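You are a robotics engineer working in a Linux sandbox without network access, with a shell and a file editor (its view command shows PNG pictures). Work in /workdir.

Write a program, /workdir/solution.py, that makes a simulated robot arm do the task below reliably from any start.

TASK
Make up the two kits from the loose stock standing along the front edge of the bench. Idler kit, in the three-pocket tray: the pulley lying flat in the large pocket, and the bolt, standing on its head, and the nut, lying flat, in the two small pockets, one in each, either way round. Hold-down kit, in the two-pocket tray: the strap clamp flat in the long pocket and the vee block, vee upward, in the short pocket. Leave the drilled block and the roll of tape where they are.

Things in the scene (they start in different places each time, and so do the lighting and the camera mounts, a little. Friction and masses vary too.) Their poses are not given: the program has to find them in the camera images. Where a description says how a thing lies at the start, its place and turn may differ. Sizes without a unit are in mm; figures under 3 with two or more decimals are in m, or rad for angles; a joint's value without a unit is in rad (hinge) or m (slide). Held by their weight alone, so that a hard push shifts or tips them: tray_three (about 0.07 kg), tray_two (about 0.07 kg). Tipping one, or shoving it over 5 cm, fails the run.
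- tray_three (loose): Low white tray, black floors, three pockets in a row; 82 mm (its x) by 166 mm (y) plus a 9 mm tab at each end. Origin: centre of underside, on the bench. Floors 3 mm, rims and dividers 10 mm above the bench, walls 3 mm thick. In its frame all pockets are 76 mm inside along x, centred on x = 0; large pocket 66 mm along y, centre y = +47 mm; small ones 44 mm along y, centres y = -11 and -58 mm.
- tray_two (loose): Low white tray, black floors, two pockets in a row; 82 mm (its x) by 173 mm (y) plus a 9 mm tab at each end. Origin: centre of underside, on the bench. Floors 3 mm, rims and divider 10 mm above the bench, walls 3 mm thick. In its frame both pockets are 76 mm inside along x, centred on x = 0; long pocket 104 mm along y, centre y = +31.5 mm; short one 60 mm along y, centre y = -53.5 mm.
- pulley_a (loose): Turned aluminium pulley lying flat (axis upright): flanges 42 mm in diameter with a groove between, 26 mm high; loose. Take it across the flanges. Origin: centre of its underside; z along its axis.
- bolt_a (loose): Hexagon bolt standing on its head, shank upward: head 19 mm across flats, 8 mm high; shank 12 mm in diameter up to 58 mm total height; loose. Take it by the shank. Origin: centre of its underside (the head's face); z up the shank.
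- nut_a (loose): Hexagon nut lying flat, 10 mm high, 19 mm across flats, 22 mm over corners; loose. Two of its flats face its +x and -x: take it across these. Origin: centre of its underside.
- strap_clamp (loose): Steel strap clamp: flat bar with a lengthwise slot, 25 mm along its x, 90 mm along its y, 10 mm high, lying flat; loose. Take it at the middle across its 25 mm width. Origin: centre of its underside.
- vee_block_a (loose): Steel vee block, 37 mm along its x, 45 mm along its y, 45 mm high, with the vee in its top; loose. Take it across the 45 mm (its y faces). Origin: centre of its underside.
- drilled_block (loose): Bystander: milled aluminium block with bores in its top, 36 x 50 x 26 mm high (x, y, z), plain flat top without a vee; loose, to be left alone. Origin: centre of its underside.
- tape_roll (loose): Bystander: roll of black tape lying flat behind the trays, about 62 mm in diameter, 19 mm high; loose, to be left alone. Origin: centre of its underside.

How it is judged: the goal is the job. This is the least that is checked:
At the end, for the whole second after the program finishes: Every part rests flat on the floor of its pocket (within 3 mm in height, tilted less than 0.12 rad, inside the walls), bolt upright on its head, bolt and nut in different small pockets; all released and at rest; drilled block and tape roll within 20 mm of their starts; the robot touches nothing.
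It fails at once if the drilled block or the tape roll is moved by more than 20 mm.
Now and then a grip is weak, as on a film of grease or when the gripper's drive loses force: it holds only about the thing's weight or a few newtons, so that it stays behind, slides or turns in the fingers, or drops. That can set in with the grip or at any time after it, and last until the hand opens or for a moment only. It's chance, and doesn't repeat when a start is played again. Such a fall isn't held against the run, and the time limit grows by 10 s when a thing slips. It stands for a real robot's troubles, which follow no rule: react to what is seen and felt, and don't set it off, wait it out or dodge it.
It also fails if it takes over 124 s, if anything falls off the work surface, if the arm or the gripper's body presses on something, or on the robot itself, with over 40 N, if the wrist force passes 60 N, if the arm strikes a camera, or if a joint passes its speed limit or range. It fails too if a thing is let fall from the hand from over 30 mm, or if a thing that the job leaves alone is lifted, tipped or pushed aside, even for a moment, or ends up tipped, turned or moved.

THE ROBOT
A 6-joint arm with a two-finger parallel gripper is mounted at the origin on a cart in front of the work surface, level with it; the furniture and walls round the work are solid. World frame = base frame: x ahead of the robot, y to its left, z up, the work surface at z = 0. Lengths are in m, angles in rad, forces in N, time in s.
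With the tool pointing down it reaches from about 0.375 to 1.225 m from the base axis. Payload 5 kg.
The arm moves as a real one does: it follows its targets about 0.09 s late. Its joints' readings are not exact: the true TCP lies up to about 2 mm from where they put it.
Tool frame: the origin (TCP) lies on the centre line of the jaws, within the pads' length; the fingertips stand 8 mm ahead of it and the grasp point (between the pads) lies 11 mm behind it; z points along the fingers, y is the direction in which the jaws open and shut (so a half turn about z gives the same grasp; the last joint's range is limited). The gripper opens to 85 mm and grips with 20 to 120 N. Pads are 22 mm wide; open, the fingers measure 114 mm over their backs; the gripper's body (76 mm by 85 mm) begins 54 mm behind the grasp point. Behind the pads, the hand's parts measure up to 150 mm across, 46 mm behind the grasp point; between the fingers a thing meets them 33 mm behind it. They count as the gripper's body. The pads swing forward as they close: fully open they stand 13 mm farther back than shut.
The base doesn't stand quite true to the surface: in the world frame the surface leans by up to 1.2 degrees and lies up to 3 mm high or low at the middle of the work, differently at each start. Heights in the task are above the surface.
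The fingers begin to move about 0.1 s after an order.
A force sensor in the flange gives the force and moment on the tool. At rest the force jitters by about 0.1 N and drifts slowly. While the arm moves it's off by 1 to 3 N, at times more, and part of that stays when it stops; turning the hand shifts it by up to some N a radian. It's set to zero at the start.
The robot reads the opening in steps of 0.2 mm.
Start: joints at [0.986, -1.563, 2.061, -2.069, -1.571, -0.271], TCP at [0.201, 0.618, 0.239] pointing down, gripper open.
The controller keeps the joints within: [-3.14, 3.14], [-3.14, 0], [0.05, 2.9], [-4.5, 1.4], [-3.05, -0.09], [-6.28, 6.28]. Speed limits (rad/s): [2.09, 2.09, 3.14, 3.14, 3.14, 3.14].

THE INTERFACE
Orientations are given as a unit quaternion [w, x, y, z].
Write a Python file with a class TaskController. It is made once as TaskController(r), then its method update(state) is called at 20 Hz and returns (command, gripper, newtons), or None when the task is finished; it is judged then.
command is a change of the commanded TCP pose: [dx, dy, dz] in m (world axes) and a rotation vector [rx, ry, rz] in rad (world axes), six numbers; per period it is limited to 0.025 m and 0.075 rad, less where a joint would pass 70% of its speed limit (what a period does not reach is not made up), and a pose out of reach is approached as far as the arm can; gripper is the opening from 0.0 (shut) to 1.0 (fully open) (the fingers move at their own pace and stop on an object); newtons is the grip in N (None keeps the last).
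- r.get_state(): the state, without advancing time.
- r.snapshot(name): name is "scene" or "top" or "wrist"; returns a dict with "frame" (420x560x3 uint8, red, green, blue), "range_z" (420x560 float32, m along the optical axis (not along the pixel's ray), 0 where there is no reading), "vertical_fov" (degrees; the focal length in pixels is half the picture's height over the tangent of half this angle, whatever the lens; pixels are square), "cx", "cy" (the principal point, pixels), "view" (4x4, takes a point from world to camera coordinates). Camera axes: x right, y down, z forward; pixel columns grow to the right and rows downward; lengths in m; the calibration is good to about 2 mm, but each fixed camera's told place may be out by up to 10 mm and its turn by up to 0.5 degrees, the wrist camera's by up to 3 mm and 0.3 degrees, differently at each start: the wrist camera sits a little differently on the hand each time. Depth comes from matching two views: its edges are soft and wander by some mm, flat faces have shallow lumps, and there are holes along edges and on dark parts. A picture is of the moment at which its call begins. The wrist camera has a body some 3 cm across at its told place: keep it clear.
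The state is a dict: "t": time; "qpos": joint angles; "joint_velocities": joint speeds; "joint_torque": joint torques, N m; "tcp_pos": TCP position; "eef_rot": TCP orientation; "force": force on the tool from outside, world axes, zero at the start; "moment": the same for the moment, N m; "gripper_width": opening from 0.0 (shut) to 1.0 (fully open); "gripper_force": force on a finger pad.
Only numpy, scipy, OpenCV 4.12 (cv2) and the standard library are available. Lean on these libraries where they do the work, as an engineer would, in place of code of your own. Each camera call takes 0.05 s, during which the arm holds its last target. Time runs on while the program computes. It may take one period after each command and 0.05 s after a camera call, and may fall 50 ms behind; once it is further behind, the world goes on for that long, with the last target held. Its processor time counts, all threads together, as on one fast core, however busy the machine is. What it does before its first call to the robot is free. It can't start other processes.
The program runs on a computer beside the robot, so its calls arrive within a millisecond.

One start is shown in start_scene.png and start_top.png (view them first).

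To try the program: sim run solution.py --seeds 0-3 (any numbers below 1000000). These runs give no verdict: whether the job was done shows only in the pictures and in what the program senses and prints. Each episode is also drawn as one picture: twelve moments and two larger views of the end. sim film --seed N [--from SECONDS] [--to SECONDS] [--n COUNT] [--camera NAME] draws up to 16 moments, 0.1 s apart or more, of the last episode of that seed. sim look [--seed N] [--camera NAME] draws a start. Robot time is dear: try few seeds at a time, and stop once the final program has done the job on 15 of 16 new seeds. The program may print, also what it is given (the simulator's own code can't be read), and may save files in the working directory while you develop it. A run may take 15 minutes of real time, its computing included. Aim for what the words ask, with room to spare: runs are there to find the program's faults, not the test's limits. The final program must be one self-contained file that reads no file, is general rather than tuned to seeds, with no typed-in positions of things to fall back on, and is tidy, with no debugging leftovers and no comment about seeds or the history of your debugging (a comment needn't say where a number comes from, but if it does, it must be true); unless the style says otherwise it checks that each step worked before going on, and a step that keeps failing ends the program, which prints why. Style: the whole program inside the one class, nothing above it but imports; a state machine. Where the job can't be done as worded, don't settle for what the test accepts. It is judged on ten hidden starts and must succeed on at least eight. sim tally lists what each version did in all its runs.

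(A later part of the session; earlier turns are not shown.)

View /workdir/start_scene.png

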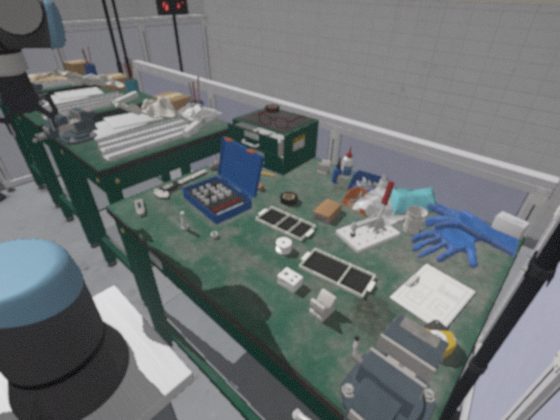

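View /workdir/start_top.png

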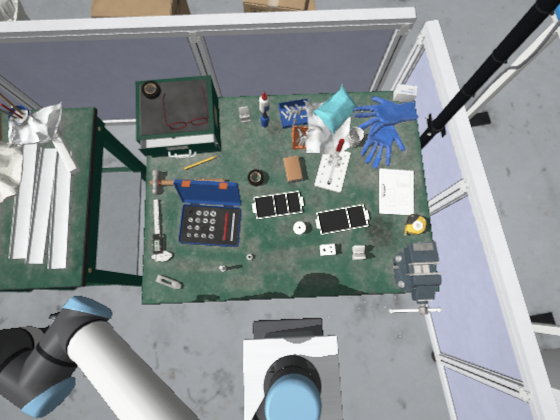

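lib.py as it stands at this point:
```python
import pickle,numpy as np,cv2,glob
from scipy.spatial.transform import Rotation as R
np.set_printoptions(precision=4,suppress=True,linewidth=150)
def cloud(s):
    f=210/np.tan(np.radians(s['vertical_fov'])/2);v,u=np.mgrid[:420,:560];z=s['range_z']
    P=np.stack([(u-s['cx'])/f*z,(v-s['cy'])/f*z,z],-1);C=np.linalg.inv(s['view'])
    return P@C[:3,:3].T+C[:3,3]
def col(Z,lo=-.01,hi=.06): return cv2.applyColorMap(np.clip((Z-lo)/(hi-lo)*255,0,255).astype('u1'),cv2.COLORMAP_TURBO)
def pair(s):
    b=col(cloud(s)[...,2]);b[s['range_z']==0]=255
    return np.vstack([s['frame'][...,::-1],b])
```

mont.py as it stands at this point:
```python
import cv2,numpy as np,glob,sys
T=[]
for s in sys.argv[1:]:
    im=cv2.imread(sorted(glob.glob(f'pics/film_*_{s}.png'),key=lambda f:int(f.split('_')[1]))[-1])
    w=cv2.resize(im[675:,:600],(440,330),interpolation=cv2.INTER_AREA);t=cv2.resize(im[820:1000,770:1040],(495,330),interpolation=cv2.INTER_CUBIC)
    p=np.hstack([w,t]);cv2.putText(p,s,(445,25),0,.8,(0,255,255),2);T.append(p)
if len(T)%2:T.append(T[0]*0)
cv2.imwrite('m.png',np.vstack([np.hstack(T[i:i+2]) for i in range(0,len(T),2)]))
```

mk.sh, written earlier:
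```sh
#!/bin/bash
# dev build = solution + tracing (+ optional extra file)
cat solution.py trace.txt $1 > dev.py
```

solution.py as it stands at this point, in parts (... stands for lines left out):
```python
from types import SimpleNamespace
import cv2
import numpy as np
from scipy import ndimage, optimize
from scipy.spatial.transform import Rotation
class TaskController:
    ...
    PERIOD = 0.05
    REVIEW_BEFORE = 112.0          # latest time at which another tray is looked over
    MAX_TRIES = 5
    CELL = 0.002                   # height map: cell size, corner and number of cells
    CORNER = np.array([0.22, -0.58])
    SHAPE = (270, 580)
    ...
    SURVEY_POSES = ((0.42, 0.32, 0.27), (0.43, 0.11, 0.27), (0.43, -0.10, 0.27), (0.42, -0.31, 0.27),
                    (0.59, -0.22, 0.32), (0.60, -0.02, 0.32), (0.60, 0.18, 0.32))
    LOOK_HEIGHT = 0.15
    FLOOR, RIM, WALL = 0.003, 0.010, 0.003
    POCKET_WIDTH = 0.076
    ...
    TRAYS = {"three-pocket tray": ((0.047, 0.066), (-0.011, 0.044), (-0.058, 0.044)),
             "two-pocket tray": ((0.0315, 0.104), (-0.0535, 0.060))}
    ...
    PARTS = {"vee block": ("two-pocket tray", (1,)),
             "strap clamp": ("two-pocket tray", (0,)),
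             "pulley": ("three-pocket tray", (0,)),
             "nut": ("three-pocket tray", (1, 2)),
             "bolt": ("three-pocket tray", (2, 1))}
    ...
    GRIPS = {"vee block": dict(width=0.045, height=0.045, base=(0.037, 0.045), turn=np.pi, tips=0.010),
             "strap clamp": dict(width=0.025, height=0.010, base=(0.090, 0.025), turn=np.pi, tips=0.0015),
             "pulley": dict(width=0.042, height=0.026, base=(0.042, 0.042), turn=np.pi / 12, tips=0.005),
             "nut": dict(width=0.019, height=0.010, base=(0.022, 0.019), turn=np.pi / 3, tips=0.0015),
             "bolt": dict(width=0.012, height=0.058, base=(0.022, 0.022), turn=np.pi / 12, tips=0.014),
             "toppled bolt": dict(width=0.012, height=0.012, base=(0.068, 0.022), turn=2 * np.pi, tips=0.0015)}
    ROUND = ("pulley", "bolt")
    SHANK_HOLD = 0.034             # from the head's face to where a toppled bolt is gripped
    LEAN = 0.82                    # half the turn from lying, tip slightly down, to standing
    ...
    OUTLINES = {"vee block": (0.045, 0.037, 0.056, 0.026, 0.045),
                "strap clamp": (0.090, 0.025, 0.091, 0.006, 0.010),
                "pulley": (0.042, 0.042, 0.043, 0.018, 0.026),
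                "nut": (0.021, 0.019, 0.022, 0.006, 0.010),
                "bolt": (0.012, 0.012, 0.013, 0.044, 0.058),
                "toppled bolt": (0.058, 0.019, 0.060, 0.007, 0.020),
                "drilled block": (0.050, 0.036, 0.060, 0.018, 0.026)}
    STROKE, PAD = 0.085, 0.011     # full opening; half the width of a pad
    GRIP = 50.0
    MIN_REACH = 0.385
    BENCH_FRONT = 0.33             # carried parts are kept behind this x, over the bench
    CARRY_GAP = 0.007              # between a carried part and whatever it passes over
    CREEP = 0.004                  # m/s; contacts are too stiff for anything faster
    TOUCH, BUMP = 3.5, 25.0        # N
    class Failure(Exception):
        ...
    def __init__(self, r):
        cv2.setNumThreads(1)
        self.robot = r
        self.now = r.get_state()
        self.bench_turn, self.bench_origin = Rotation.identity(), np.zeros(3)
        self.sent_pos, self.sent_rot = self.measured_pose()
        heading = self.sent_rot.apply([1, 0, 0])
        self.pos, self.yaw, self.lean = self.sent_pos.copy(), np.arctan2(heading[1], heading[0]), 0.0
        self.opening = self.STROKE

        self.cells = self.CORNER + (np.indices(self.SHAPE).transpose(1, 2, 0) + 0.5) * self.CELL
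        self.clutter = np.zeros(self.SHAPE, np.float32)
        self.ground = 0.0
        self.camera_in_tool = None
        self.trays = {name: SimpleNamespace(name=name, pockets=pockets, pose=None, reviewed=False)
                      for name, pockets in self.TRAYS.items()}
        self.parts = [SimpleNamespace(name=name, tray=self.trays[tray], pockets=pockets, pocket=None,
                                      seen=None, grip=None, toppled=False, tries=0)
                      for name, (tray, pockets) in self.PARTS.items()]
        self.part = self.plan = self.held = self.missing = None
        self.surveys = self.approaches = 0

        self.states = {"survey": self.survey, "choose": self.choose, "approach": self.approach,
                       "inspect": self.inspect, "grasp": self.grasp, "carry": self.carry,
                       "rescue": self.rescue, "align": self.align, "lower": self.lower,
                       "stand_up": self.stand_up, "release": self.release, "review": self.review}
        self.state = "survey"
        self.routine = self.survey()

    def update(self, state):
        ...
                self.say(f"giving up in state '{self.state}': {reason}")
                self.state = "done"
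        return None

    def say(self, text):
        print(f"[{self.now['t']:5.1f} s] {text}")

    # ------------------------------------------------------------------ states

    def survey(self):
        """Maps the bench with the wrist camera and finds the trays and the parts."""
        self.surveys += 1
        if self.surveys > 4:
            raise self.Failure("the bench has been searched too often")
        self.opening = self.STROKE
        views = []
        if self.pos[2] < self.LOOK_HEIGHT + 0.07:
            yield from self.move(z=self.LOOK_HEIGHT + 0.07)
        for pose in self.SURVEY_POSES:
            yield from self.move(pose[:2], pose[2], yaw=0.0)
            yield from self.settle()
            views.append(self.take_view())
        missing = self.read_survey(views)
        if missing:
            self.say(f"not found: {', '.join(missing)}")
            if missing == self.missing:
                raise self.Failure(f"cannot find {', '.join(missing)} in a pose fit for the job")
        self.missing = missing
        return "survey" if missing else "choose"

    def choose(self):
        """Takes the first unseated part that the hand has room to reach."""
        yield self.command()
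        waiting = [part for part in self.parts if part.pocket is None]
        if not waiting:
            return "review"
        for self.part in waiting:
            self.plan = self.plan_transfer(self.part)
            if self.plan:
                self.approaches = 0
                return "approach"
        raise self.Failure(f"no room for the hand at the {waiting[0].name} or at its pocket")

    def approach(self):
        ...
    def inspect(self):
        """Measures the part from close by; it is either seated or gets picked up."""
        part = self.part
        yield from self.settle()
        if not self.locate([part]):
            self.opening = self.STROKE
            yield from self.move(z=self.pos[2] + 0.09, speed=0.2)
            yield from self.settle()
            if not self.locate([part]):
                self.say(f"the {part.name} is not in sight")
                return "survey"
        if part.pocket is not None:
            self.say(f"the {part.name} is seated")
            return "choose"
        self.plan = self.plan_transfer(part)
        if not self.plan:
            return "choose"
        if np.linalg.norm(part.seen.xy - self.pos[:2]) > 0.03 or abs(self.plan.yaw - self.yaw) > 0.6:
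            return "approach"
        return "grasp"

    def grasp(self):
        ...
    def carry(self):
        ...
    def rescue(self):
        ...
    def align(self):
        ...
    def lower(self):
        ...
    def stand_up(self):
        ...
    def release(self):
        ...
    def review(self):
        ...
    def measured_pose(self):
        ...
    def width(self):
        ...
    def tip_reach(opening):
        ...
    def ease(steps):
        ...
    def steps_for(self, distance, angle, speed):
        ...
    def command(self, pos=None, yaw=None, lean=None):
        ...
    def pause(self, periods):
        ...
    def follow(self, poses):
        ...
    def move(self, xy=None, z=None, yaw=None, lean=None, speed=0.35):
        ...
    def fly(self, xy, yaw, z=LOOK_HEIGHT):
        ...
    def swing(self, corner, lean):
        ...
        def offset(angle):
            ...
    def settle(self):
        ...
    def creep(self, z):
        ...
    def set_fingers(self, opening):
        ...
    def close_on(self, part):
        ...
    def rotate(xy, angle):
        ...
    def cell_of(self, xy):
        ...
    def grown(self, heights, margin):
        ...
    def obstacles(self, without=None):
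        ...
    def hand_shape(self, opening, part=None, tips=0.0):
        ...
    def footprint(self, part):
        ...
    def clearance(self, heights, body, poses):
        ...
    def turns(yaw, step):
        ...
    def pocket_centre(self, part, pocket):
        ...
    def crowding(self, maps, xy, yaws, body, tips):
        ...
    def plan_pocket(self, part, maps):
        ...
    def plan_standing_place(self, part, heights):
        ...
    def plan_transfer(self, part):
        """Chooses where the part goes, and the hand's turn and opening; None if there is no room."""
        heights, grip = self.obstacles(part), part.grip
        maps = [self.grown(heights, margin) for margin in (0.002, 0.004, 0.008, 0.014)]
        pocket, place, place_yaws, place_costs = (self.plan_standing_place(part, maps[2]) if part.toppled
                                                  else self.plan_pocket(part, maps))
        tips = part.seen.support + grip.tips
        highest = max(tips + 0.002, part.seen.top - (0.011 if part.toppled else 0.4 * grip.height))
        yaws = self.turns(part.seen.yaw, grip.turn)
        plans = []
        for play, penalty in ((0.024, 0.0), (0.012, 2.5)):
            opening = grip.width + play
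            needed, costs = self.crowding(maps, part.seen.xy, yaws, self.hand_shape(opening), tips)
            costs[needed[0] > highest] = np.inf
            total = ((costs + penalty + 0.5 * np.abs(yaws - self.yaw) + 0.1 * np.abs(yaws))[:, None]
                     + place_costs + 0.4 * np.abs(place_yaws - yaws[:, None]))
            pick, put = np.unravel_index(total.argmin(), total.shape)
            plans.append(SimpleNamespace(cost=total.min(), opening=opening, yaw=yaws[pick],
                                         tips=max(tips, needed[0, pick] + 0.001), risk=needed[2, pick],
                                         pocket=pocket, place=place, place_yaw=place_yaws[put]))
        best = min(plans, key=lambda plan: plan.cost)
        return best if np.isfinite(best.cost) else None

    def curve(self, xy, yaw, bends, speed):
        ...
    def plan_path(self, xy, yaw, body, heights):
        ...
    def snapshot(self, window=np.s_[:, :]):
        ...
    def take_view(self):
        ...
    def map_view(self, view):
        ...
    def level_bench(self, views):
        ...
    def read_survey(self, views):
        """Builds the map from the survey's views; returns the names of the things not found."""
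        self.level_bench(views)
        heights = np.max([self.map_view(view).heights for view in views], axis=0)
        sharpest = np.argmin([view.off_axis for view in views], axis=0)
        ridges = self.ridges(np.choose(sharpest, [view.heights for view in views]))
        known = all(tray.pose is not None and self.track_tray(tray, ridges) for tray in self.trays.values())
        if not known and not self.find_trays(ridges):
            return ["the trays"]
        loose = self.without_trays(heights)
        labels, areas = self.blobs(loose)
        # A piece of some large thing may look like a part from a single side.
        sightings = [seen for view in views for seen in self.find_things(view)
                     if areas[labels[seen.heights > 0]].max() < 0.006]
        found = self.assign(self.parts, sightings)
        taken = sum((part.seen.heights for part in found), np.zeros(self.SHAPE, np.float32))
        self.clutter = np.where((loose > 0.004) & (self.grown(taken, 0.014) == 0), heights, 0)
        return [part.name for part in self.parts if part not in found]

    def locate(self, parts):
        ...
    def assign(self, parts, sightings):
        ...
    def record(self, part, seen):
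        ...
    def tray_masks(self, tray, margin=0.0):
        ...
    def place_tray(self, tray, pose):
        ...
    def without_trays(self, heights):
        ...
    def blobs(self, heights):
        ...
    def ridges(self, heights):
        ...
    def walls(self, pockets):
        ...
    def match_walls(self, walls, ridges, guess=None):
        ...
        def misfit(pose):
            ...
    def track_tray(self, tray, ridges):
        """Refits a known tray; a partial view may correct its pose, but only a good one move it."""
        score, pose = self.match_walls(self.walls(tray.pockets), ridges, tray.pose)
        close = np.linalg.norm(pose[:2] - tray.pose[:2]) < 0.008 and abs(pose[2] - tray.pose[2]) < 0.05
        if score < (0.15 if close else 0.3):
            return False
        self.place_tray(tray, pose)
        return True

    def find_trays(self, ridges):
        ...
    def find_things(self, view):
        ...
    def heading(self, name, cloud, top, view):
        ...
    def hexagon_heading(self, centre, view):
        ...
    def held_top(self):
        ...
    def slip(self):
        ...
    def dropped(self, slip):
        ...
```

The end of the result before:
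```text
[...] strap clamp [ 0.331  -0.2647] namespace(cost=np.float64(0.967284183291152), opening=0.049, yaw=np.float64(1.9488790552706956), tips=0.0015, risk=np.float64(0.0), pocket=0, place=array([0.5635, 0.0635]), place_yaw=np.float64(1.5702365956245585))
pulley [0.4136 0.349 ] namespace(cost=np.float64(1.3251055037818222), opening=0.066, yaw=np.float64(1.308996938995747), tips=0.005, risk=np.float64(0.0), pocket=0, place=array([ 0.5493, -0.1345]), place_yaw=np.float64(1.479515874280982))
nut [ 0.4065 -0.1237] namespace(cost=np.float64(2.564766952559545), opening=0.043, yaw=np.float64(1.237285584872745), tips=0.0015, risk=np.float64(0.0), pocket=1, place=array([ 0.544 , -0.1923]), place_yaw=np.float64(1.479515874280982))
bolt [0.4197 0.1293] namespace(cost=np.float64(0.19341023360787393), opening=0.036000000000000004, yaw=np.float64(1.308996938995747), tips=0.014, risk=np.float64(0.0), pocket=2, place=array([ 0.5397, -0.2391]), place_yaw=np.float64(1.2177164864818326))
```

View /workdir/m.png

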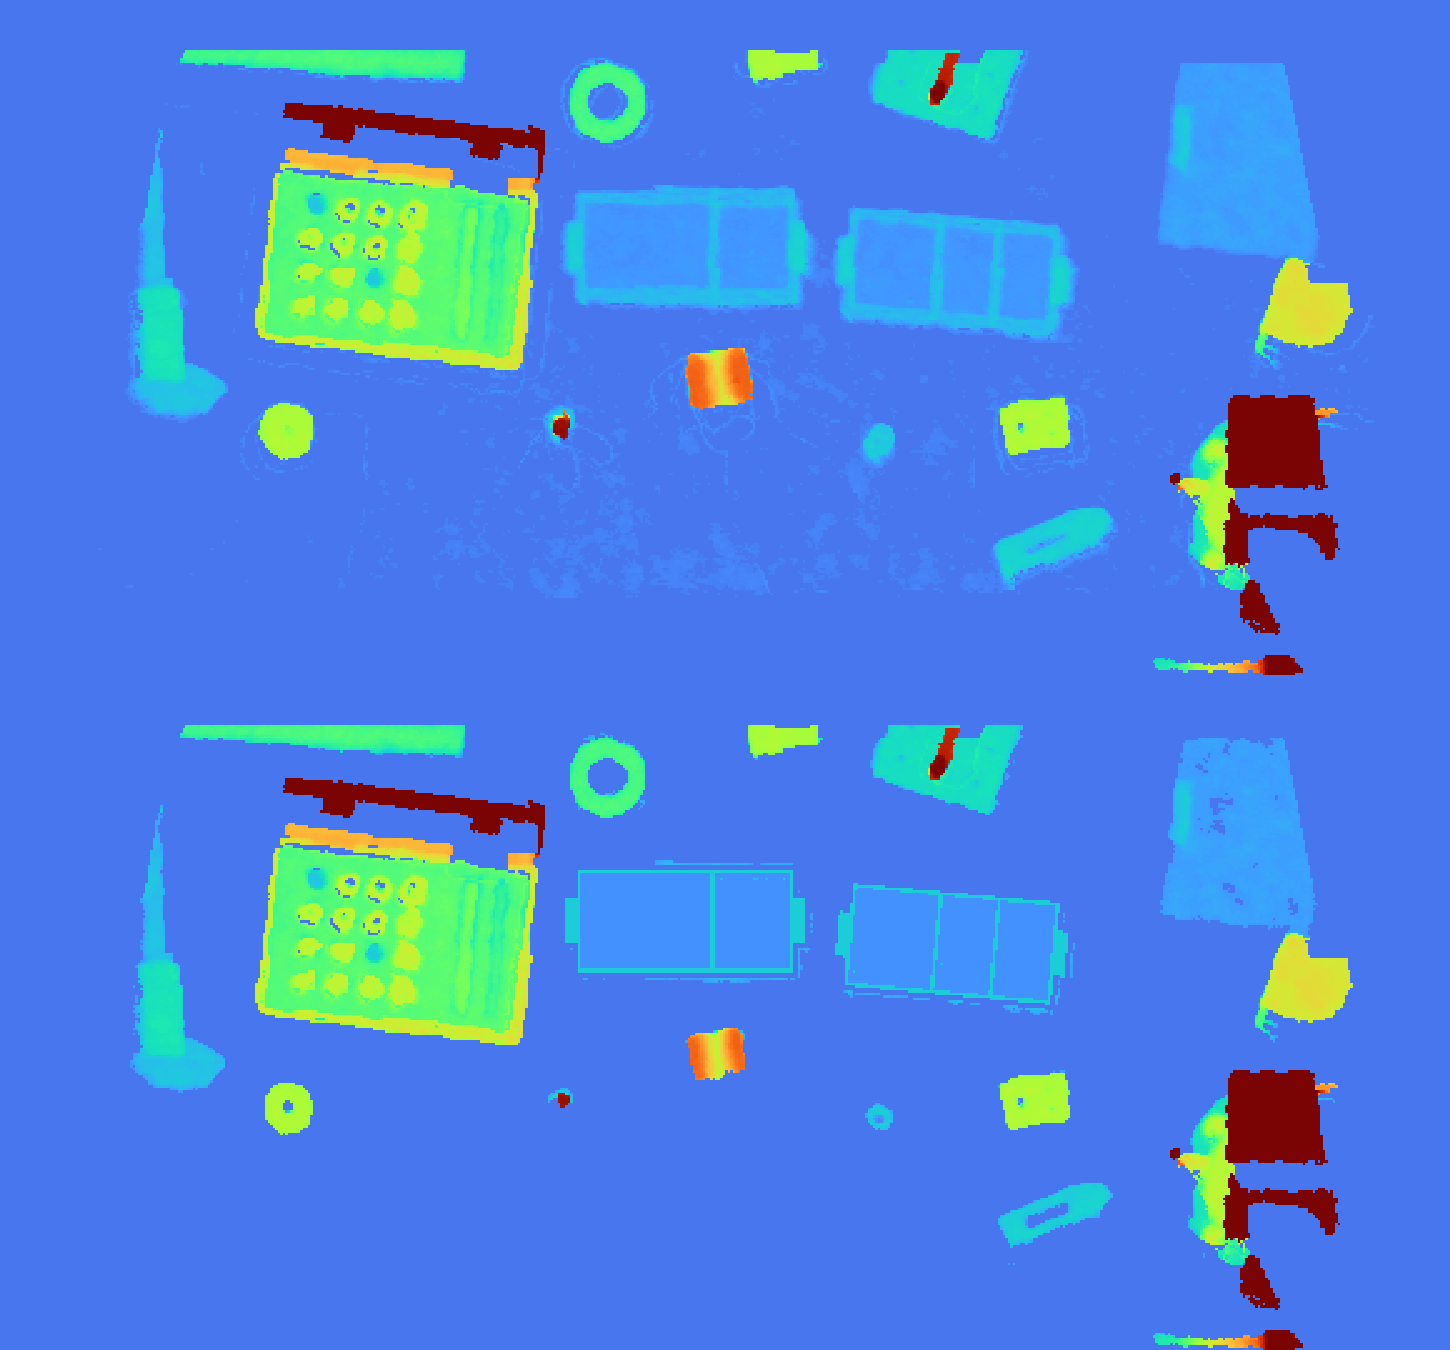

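```bash
cd /workdir; ls pics/*109*; cp $(ls pics/film_*_109.png | sort -t_ -k2 -n | head -1) m2.png
```

View /workdir/m2.png

```text
pics/film_24_109.png
pics/film_25_109.png
```

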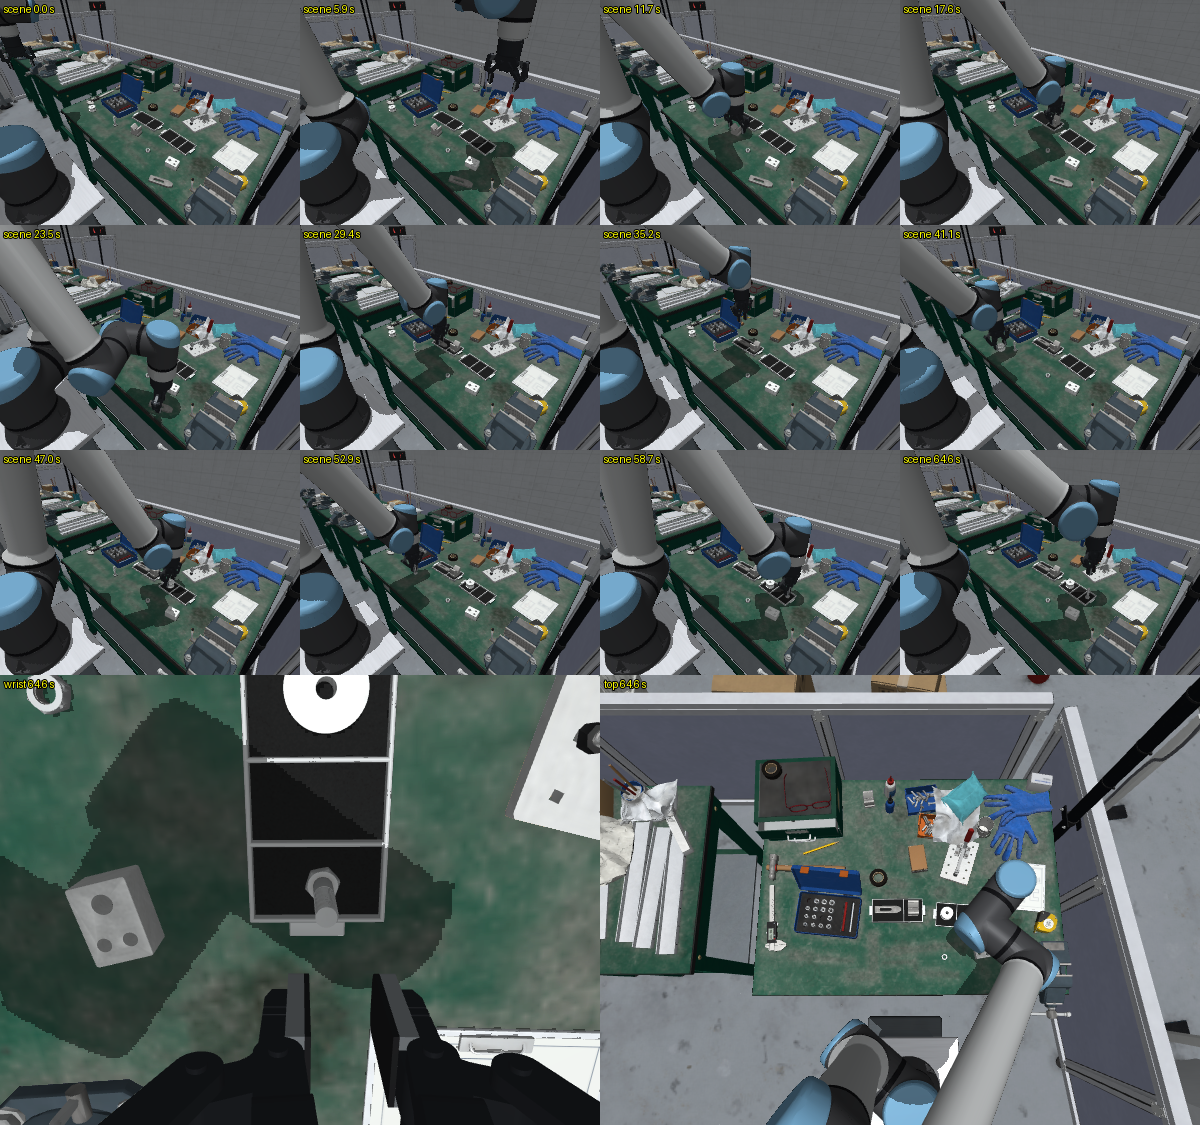

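```bash
cd /workdir; cat > dump.txt <<'E'

Traced = TaskController
class TaskController(Traced):
    def plan_transfer(s, part):
        p = super().plan_transfer(part)
        if p is None:
            pickle.dump((s.clutter, s.parts, part.name, s.yaw), open('/workdir/d/none.pkl','wb'))
            raise s.Failure('none for ' + part.name)
        return p
E
./mk.sh dump.txt; sim run dev.py --seeds 109 | cut -c1-400
cat > off3.py <<'E'
from lib import *
import solution
o,log=pickle.load(open(sorted(glob.glob('d/sv*'))[-1],'rb'))
class Rb:
    def get_state(s): return log[0][1]
c=solution.TaskController(Rb())
c.clutter,c.parts,n,c.yaw=pickle.load(open('d/none.pkl','rb'))
c.trays={p.tray.name:p.tray for p in c.parts}
p=[p for p in c.parts if p.name==n][0]
H=c.obstacles(p);maps=[c.grown(H,m) for m in (0.002, 0.004, 0.008, 0.014)]
print(p.seen.xy,p.seen.top,p.seen.doubt,c.plan_pocket(p,maps))
cv2.imwrite('m.png',cv2.resize(col(c.obstacles()[::-1,::-1],-.003,.03),None,fx=3,fy=3,interpolation=0))
E
python3 off3.py
```

View /workdir/m.png

```text
seed 109: ran (50.63 s, 0.43 s of it while the program computed)
  peaks (forces smoothed over 0.04 s; joint_speed as a share of its limit): {'wrist_N': 31.04, 'joint_speed': 0.44}
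  printed:
         survey@0.0 0.63 0.62 0.49 0.53 0.53 0.52 0.39 0.40 0.54 0.48 choose@8.4
         approach@8.9 inspect@9.9 tray(0.35,[ 1.  -2.   0.4]) grasp@10.1 [vee block [0.4568 0.004 ] top 45.4 doubt 1.2 yaw 0.19>1.57 cost 0.6] creep(False,0.0) carry@12.0
    [ 19.9 s] the vee block is seated
         align@14.9 z32 w44.2 gf51 tray(0.38,[  1.    7.3 -14.2]) lower@15.2 creep(True,6.8) release@18.6 tops n18/18 ref[  4.7 -29.2] lo[-0.4  0. ] hi[0.1 0.2] inspect@19.7 tray(0.55,[ 0.5 -0.3 -4.6]) choose@19.9 [vee block [ 0.5678 -0.0153] top 48.5 doubt 2.4 yaw 0.19>1.57 cost 0.6] off [ 1.2 -2.9]
         approach@20.0 inspect@21.3 grasp@21.5 [strap clamp [ 0.3305 -0.2582] top 10.3 doubt 0.9 yaw 1.96>1.55 cost 0.6] creep(True,3.9) carry@25.4
    [ 34.9 s] the strap clamp is seated
         align@29.9 z25 w23.3 gf49 tray(0.30,[-1.5  0.6  5.8]) lower@30.2 creep(True,7.2) release@33.6 tops n29/29 ref[ 9.7 -2.3] lo[-1.2 -0.1] hi[0.4 0. ] inspect@34.7 tray(0.63,[-0.2 -0.2 -5.9]) choose@34.9 [strap clamp [0.5681 0.0695] top 13.6 doubt 1.9 yaw 1.96>1.55 cost 0.6] off [ 0.6 -3.3]
         approach@35.0 inspect@36.2 grasp@36.4 [pulley [0.4145 0.3567] top 26.7 doubt 5.1 yaw 1.57>1.48 cost 1.3] creep(False,-0.0) carry@38.3
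    [ 49.2 s] the pulley is seated
         align@44.1 z33 w39.8 gf50 tray(0.22,[-0.2  6.  -8.8]) lower@44.4 creep(True,6.8) release@47.9 tops n37/37 ref[  1.3 -14.6] lo[-0.4  0. ] hi[0.1 0. ] inspect@49.0 tray(0.71,[ 0.4 -0.6 -0.1]) choose@49.2 [pulley [ 0.5527 -0.1286] top 29.8 doubt 4.2 yaw 1.57>1.48 cost 1.3] off [ 0.8 -2.6]
    [ 49.3 s] giving up in state 'choose': none for nut
         []
         done@49.3
seed 109 drawn, picture: /workdir/pics/film_26_109.png
1 run
[ 0.4065 -0.1237] 0.009979832917451859 0.003780781059075094 (1, array([ 0.5442, -0.1869]), array([-1.671 ,  1.4706]), array([inf, inf]))
```

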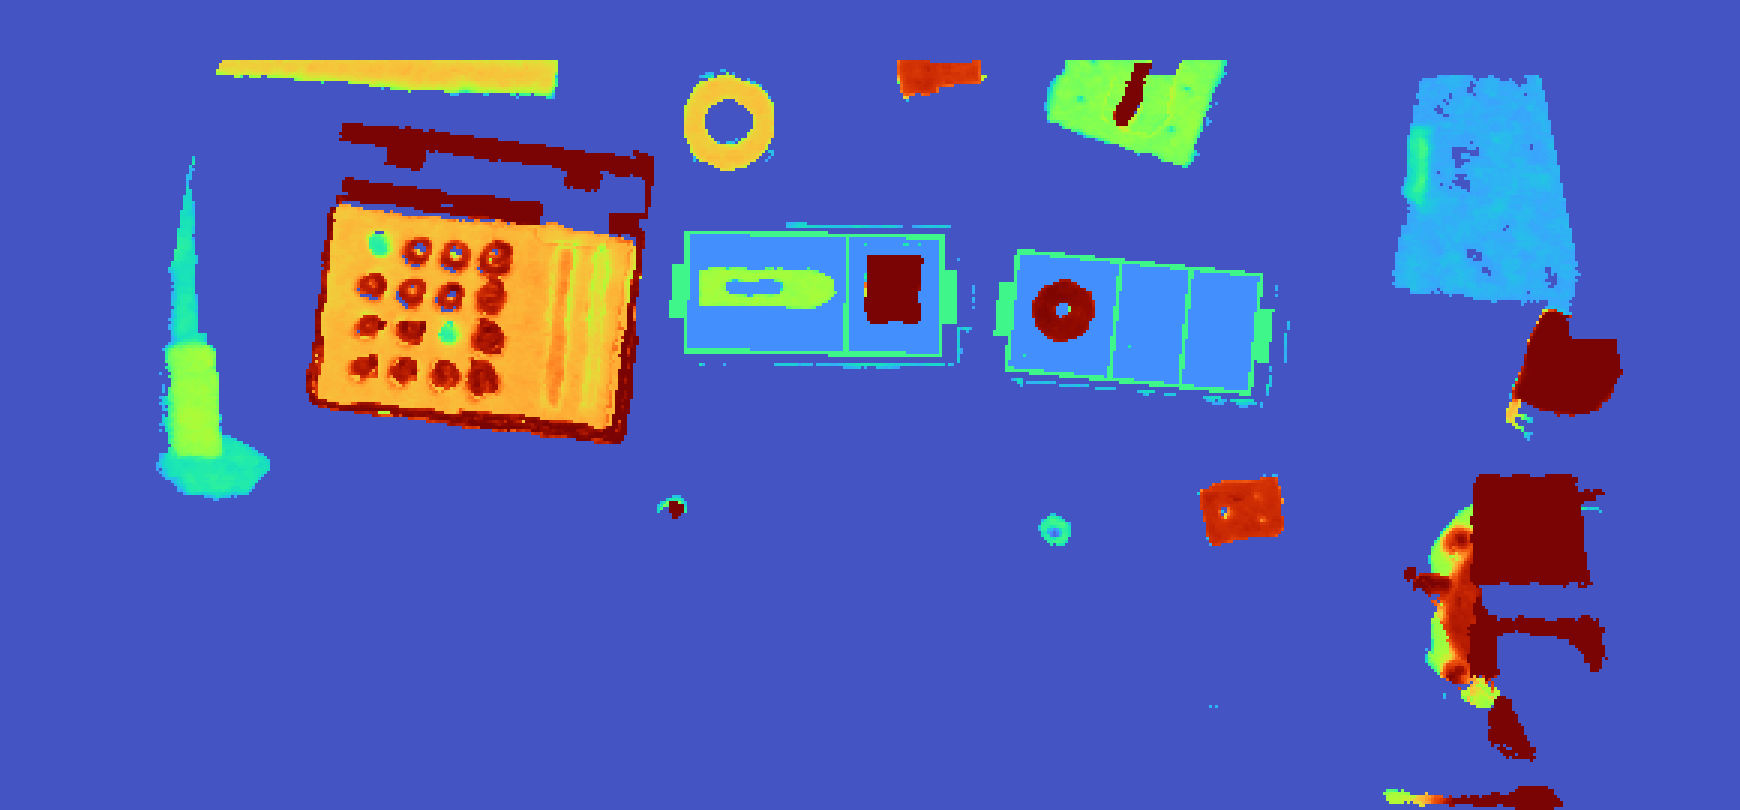

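```bash
cd /workdir; python3 - <<'E'
s=open('/workdir/solution.py').read()
def rep(a,b):
    global s
    assert s.count(a)==1,(s.count(a),a)
    s=s.replace(a,b)
rep('''        self.clutter = np.where((loose > 0.004) & (self.grown(taken, 0.014) == 0), heights, 0)
''','''        # The views do not overlap exactly, so trays and parts are wiped out with a wide margin.
        trays = self.grown(sum(tray.limit for tray in self.trays.values()), 0.014)
        self.clutter = np.where((heights > np.maximum(trays, 0.004)) & (self.grown(taken, 0.014) == 0), heights, 0)
''')
rep('''        loose = self.without_trays(heights)
        labels, areas = self.blobs(loose)
        # A piece''','''        labels, areas = self.blobs(self.without_trays(heights))
        # A piece''')
rep("< 0.008 and abs(pose[2] - tray.pose[2]) < 0.05","< 0.016 and abs(pose[2] - tray.pose[2]) < 0.07")
rep("(0.012, 2.5))","(0.014, 2.5))")
rep('''        raise self.Failure(f"no room for the hand at the {waiting[0].name} or at its pocket")
''','''        return self.survey_again(f"no room for the hand at the {waiting[0].name} or at its place")
''')
rep('''        if missing:
            self.say(f"not found: {', '.join(missing)}")
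            if missing == self.missing:
                raise self.Failure(f"cannot find {', '.join(missing)} in a pose fit for the job")
        self.missing = missing
        return "survey" if missing else "choose"
''','''        if missing:
            return self.survey_again(f"not found in a pose that can be gripped: {', '.join(missing)}")
        return "choose"
''')
rep('''        self.surveys += 1
        if self.surveys > 4:
            raise self.Failure("the bench has been searched too often")
''','')
rep('''                self.say(f"the {part.name} is not in sight")
                return "survey"
''','''                return self.survey_again(f"the {part.name} is not in sight")
''')
rep('''    # ------------------------------------------------------------------ states
''','''    def survey_again(self, reason):
        """Asks for a fresh map of the bench, unless that has failed to help before."""
        self.setbacks.append(reason)
        if self.setbacks.count(reason) > 2:
            raise self.Failure(reason)
        self.say(f"{reason}; surveying again")
        return "survey"

    # ------------------------------------------------------------------ states
''')
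rep("self.held = self.missing = None","self.held = None")
rep("self.surveys = self.approaches = 0","self.approaches, self.setbacks = 0, []")
open('/workdir/solution.py','w').write(s)
E
. ./inj.sh; inj "{'bolt':(.5,.03,8)}" "()"; sim run dev.py --seeds 109 | cut -c1-330
```

```text
seed 109: ran (109.71 s, 0.41 s of it while the program computed)
  peaks (forces smoothed over 0.04 s; joint_speed as a share of its limit): {'wrist_N': 31.35, 'joint_speed': 0.44}
  printed:
         survey@0.0 0.63 0.62 0.49 0.53 0.53 0.52 0.39 0.40 0.54 0.48 choose@8.4
         approach@8.9 inspect@9.9 tray(0.36,[  1.   -2.8 -23.2]) grasp@10.1 [vee block [0.4569 0.0042] top 45.4 doubt 2.0 yaw 0.18>1.55 cost 0.6] creep(False,0.0) carry@12.0
    [ 19.9 s] the vee block is seated
         align@14.9 z32 w44.2 gf51 tray(0.37,[ 1.   7.8 23.4]) lower@15.2 creep(True,6.8) release@18.6 tops n18/18 ref[  4.5 -29.2] lo[-0.1  0. ] hi[0.3 0.2] inspect@19.7 tray(0.53,[  0.4   0.2 -16.6]) choose@19.9 [vee block [ 0.5685 -0.0156] top 48.4 doubt 0.9 yaw 0.18>1.55 cost 0.6] off [ 0.8 -3.5]
         approach@20.0 inspect@21.3 grasp@21.5 [strap clamp [ 0.3305 -0.2583] top 10.3 doubt 1.1 yaw 1.97>1.55 cost 0.6] creep(True,3.9) carry@25.4
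    [ 35.0 s] the strap clamp is seated
         align@29.9 z25 w23.3 gf49 tray(0.29,[-1.6  0.4  3. ]) lower@30.2 creep(True,7.0) release@33.6 tops n29/29 ref[ 9.4 -2.4] lo[-0.8  0. ] hi[1.  0.1] inspect@34.8 tray(0.61,[-0.1 -0.3 -5.3]) choose@35.0 [strap clamp [0.5681 0.0699] top 13.7 doubt 1.3 yaw 1.97>1.55 cost 0.6] off [ 1.1 -3.3]
         approach@35.1 inspect@36.3 grasp@36.4 [pulley [0.4144 0.3567] top 26.7 doubt 4.4 yaw 1.57>1.48 cost 1.3] creep(False,-0.0) carry@38.4
    [ 49.2 s] the pulley is seated
         align@44.1 z33 w39.8 gf50 tray(0.22,[-0.2  6.  -9.1]) lower@44.4 creep(True,6.8) release@47.9 tops n37/37 ref[  1.1 -14.6] lo[-0.2  0. ] hi[0.3 0. ] inspect@49.0 tray(0.69,[ 0.4 -0.7  3.6]) choose@49.2 [pulley [ 0.5528 -0.1284] top 29.7 doubt 3.7 yaw 1.57>1.48 cost 1.3] off [ 1.1 -2.9]
         approach@49.3 inspect@49.9 grasp@50.1 [nut [ 0.4084 -0.1183] top 10.4 doubt 4.0 yaw 1.25>1.47 cost 1.0] creep(True,4.3) carry@53.9
    [ 54.6 s] the nut has dropped
         rescue@54.3 [array([ 4.8, -1.9], dtype=float32), array([ 13.2, -10.2], dtype=float32)]
         release@54.6 tops n2/2 ref[ 4.8 -1.9] lo[ 0.  -8.3] hi[8.4 0. ] inspect@55.8 grasp@56.0 [nut [ 0.4111 -0.1199] top 10.5 doubt 3.9 yaw 1.25>1.47 cost 1.0] creep(True,4.3) carry@59.8
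    [ 66.7 s] the nut is seated
         align@61.6 z25 w16.8 gf49 tray(0.47,[0.9 0.  0.8]) lower@61.9 creep(True,6.8) release@65.3 tops n11/11 ref[ 5.1 -1.9] lo[-0.5  0. ] hi[0.6 0.1] inspect@66.5 tray(0.77,[ 0.5 -0.  -2.4]) choose@66.7 [nut [ 0.5491 -0.1868] top 13.8 doubt 2.7 yaw 1.25>1.47 cost 1.0] off [ 0.4 -3.4]
         approach@66.8 inspect@68.1 grasp@68.2 [bolt [0.4212 0.1381] top 58.3 doubt 5.1 yaw 1.57>1.47 cost 0.2] creep(False,0.0) carry@70.1
        INJECT bolt 72.5 [ 0.452 -0.079  0.039]
    [ 72.9 s] the bolt has dropped
         rescue@72.6 [array([  1.3, -35.3], dtype=float32), array([  1.6, -35.2], dtype=float32), array([  1.4, -35.3], dtype=float32), array([  1.5, -35.2], dtype=float32), array([  1.5, -35.2], dtype=float32), array([  1.6, -35.2], dtype=float32), array([  1.5, -35.3], dtype=float32), array([-4.8, 30.6], dtype=float32)]
         release@72.9 tops n16/16 ref[  1.6 -35.3] lo[-6.4  0. ] hi[ 0.1 65.9] inspect@74.0 approach@74.2 inspect@74.8 tray(0.59,[-2.2  0.3 13.6]) grasp@75.0 [toppled bolt [ 0.472 -0.124] top 19.0 doubt 2.4 yaw 1.98>1.32 cost 5.6] creep(True,4.5) carry@80.0
         lower@81.6 creep(True,3.2) stand_up@85.9 creep(True,2.6) creep(True,6.6) inspect@97.3 tray(0.66,[  1.1  -2.6 -10.2]) grasp@97.5 [bolt [ 0.466  -0.1091] top 58.3 doubt 5.8 yaw 1.31>1.21 cost 0.2] creep(False,0.0) carry@99.4
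    [106.4 s] the bolt is seated
         align@101.3 z39 w10.6 gf49 tray(0.51,[ 2.3  0.7 -1.8]) lower@101.6 creep(True,6.4) release@105.1 tops n22/22 ref[ 19.1 -10.2] lo[-17.5 -25. ] hi[1.8 0.2] inspect@106.2 tray(0.63,[0.3 0.1 6. ]) choose@106.4 [bolt [ 0.5456 -0.2357] top 61.1 doubt 6.8 yaw 1.31>1.21 cost 0.2] off [-0.3 -2.5]
    [108.4 s] both kits are made up
         review@106.5 [bolt [ 0.5456 -0.2357] top 61.1 doubt 6.8 yaw 1.31>1.21 cost 0.2] off [-0.3 -2.5] tray(0.73,[-1.2  0.1 -4.3]) tray(0.67,[ 1.4 -1.   1.2]) done@108.4
seed 109 drawn, picture: /workdir/pics/film_27_109.png
1 run
```

```bash
cd /workdir; md5sum solution.py; sim run solution.py --seeds 200-207 | tee run_a.txt | grep -v -E "is seated|printed|drawn"; python3 mont.py $(seq 200 207)
```

View /workdir/m.png

```text
2c85ca1f1b4fb06f3ed5cc06b3c88d8d  solution.py
seed 200: ran (75.45 s, 0.45 s of it while the program computed)
  peaks (forces smoothed over 0.04 s; joint_speed as a share of its limit): {'wrist_N': 23.91, 'joint_speed': 0.6}
    [ 74.1 s] both kits are made up
seed 201: ran (77.72 s, 0.47 s of it while the program computed)
  peaks (forces smoothed over 0.04 s; joint_speed as a share of its limit): {'wrist_N': 23.59, 'joint_speed': 0.48}
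    [ 76.4 s] both kits are made up
seed 202: ran (76.66 s, 0.51 s of it while the program computed)
  peaks (forces smoothed over 0.04 s; joint_speed as a share of its limit): {'wrist_N': 17.88, 'joint_speed': 0.46}
    [ 75.3 s] both kits are made up
seed 203: ran (74.19 s, 0.44 s of it while the program computed)
  peaks (forces smoothed over 0.04 s; joint_speed as a share of its limit): {'wrist_N': 20.22, 'joint_speed': 0.46}
    [ 72.8 s] both kits are made up
seed 204: ran (69.28 s, 0.78 s of it while the program computed)
  peaks (forces smoothed over 0.04 s; joint_speed as a share of its limit): {'wrist_N': 22.49, 'joint_speed': 0.55}
    [ 67.9 s] both kits are made up
seed 205: ran (71.96 s, 0.51 s of it while the program computed)
  peaks (forces smoothed over 0.04 s; joint_speed as a share of its limit): {'wrist_N': 21.61, 'joint_speed': 0.5}
    [ 70.6 s] both kits are made up
seed 206: ran (79.44 s, 0.49 s of it while the program computed)
  peaks (forces smoothed over 0.04 s; joint_speed as a share of its limit): {'wrist_N': 25.32, 'joint_speed': 0.6}
    [ 28.9 s] the pulley has shifted in the fingers (20 mm down)
    [ 78.1 s] both kits are made up
seed 207: ran (78.43 s, 0.63 s of it while the program computed)
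  peaks (forces smoothed over 0.04 s; joint_speed as a share of its limit): {'wrist_N': 20.11, 'joint_speed': 0.39}
    [ 59.8 s] no room for the hand at the vee block or at its place; surveying again
    [ 69.1 s] no room for the hand at the vee block or at its place; surveying again
    [ 77.1 s] giving up in state 'choose': no room for the hand at the vee block or at its place
8 run
```

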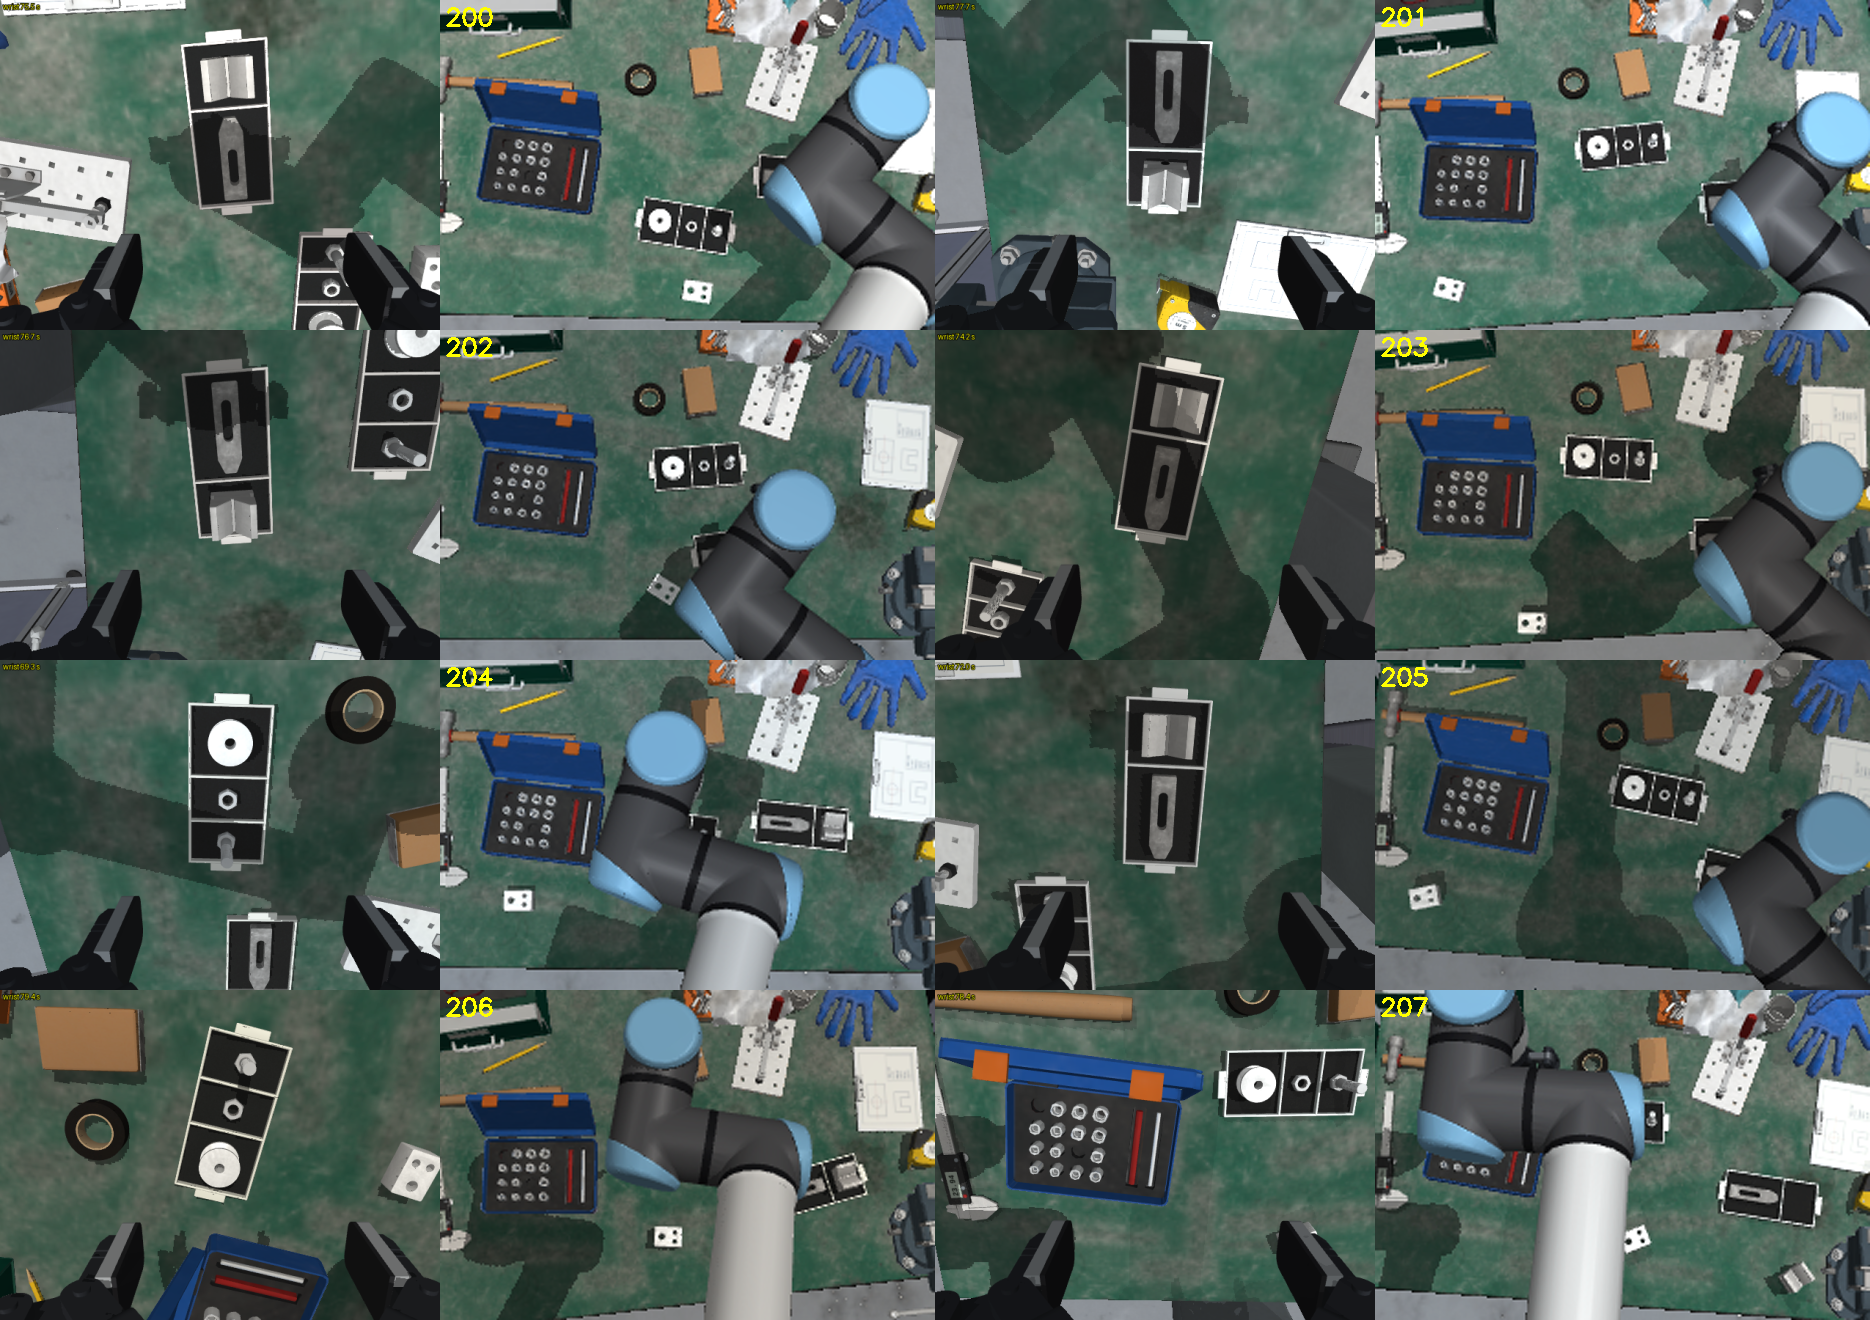

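```bash
cd /workdir; cat > dump.txt <<'E'

Traced = TaskController
class TaskController(Traced):
    def choose(s):
        v = s.parts[0]
        yield from s.fly(v.seen.xy + (0, -.04), 0., .2)
        yield from s.settle()
        s.take_view()
        pickle.dump((s.spy.shots, s.log[:1]), open(f'/workdir/d/sv{time.time():.0f}.pkl','wb'))
        return 'done'
E
./mk.sh dump.txt; sim run dev.py --seeds 207 | head -2
cat > off2.py <<'E'
from lib import *
import solution,sys
class Rb:
    def get_state(s): return log[0][1]
    def snapshot(s,n): return s.shot
o,log=pickle.load(open(sorted(glob.glob('d/sv*'))[-1],'rb'))
r=Rb();c=solution.TaskController(r);V=[]
for s in o: r.shot=s;c.now=s['st'];V.append(c.take_view())
print(c.read_survey(V[:7]))
p=c.parts[0];print(p.seen.xy,p.seen.yaw,c.plan_transfer(p))
H=c.obstacles(p)
for yaw in c.turns(p.seen.yaw,np.pi):
    B=c.hand_shape(.059)
    for u in np.unique(B[:,2]):
        print(round(yaw,2),u,[round(float(c.clearance(c.grown(H,m),B[B[:,2]==u],np.r_[p.seen.xy,yaw][None])[0])*1000) for m in (0,.002,.004,.008)])
loc=c.rotate(c.cells-p.seen.xy,-p.seen.yaw);m=(H>.03)&(np.linalg.norm(loc,axis=2)<.095)
print((np.c_[loc[m],H[m]]*1000).round()[::3])
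im=col(c.obstacles()[::-1,::-1],0,.16)[130:,370:]
cv2.imwrite('m.png',np.hstack([cv2.resize(im,None,fx=4.5,fy=4.5,interpolation=0),cv2.resize(o[-1]['frame'][...,::-1],(840,630))]))
E
python3 off2.py
```

View /workdir/m.png

```text
seed 207: ran (12.81 s, 0.61 s of it while the program computed)
  peaks (forces smoothed over 0.04 s; joint_speed as a share of its limit): {'wrist_N': 1.84, 'joint_speed': 0.41}
[]
[ 0.3586 -0.3122] -2.577898783825584 None
-2.58 0.0 [0, 0, 0, 69]
-2.58 0.005 [21, 64, 66, 66]
-2.58 0.039 [32, 32, 32, 32]
-2.58 0.048 [23, 23, 23, 23]
-2.58 0.058 [-46, 11, 13, 13]
-2.58 0.112 [-86, -85, -84, -84]
-2.58 0.15 [-32, -30, -30, -29]
0.56 0.0 [0, 0, 0, 69]
0.56 0.005 [21, 64, 66, 66]
0.56 0.039 [32, 32, 32, 32]
0.56 0.048 [23, 23, 23, 23]
0.56 0.058 [-46, 11, 13, 13]
0.56 0.112 [-102, -102, -102, -102]
0.56 0.15 [-32, -30, -30, -29]
[[ 83.  46. 114.]
 [ 79.  48. 117.]
 [ 78.  49. 117.]
 [ 76.  50. 118.]
 [ 74.  51. 118.]
 [ 74.  54. 120.]
 [ 73.  56. 121.]
 [ 73.  59. 121.]
 [ 69.  54. 118.]
 [ 70.  59. 121.]
 [ 70.  63. 121.]
 [ 67.  58. 119.]
 [ 67.  62. 121.]
 [ 64.  57.  97.]
 [ 65.  62. 120.]
 [ 66.  68. 121.]
 [ 63.  63. 120.]
 [ 65.  69. 121.]
 [ 61.  64. 120.]
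 [ 58.  59.  99.]
 [ 61.  67. 120.]
 [ 57.  62. 117.]
 [ 59.  68. 109.]
 [ 56.  63. 108.]
 [ 57.  69.  83.]
 [ 57.  72.  83.]
 [ 56.  74.  84.]
 [ 53.  69.  82.]
 [ 53.  74.  84.]
 [ 50.  69.  77.]
 [ 51.  73.  83.]
 [ 51.  78.  84.]
 [ 48.  73.  83.]
 [ 46.  74.  82.]
 [ 43.  76.  83.]
 [ 21.  56.  31.]
 [ 15.  46.  42.]
 [ 35.  83. 120.]
 [ 32.  78.  98.]
 [ 14.  49.  34.]
 [ 36.  87. 120.]
 [ 33.  82. 120.]
 [ 15.  55.  30.]
 [ 12.  50.  31.]
 [ 33.  87. 121.]
 [ 30.  82. 120.]
 [ 30.  86. 121.]
 [  9.  52.  70.]
 [  6.  47.  70.]
 [ 29.  87. 121.]
 [  7.  53.  70.]
 [  4.  48.  71.]
 [ 27.  88. 121.]
 [  4.  53.  68.]
 [ 26.  91. 121.]
 [ 23.  86. 118.]
 [ 21.  87. 118.]
 [ 20.  88. 118.]
 [ 18.  89. 118.]
 [ 16.  93. 121.]
 [ 13.  92. 119.]]
```

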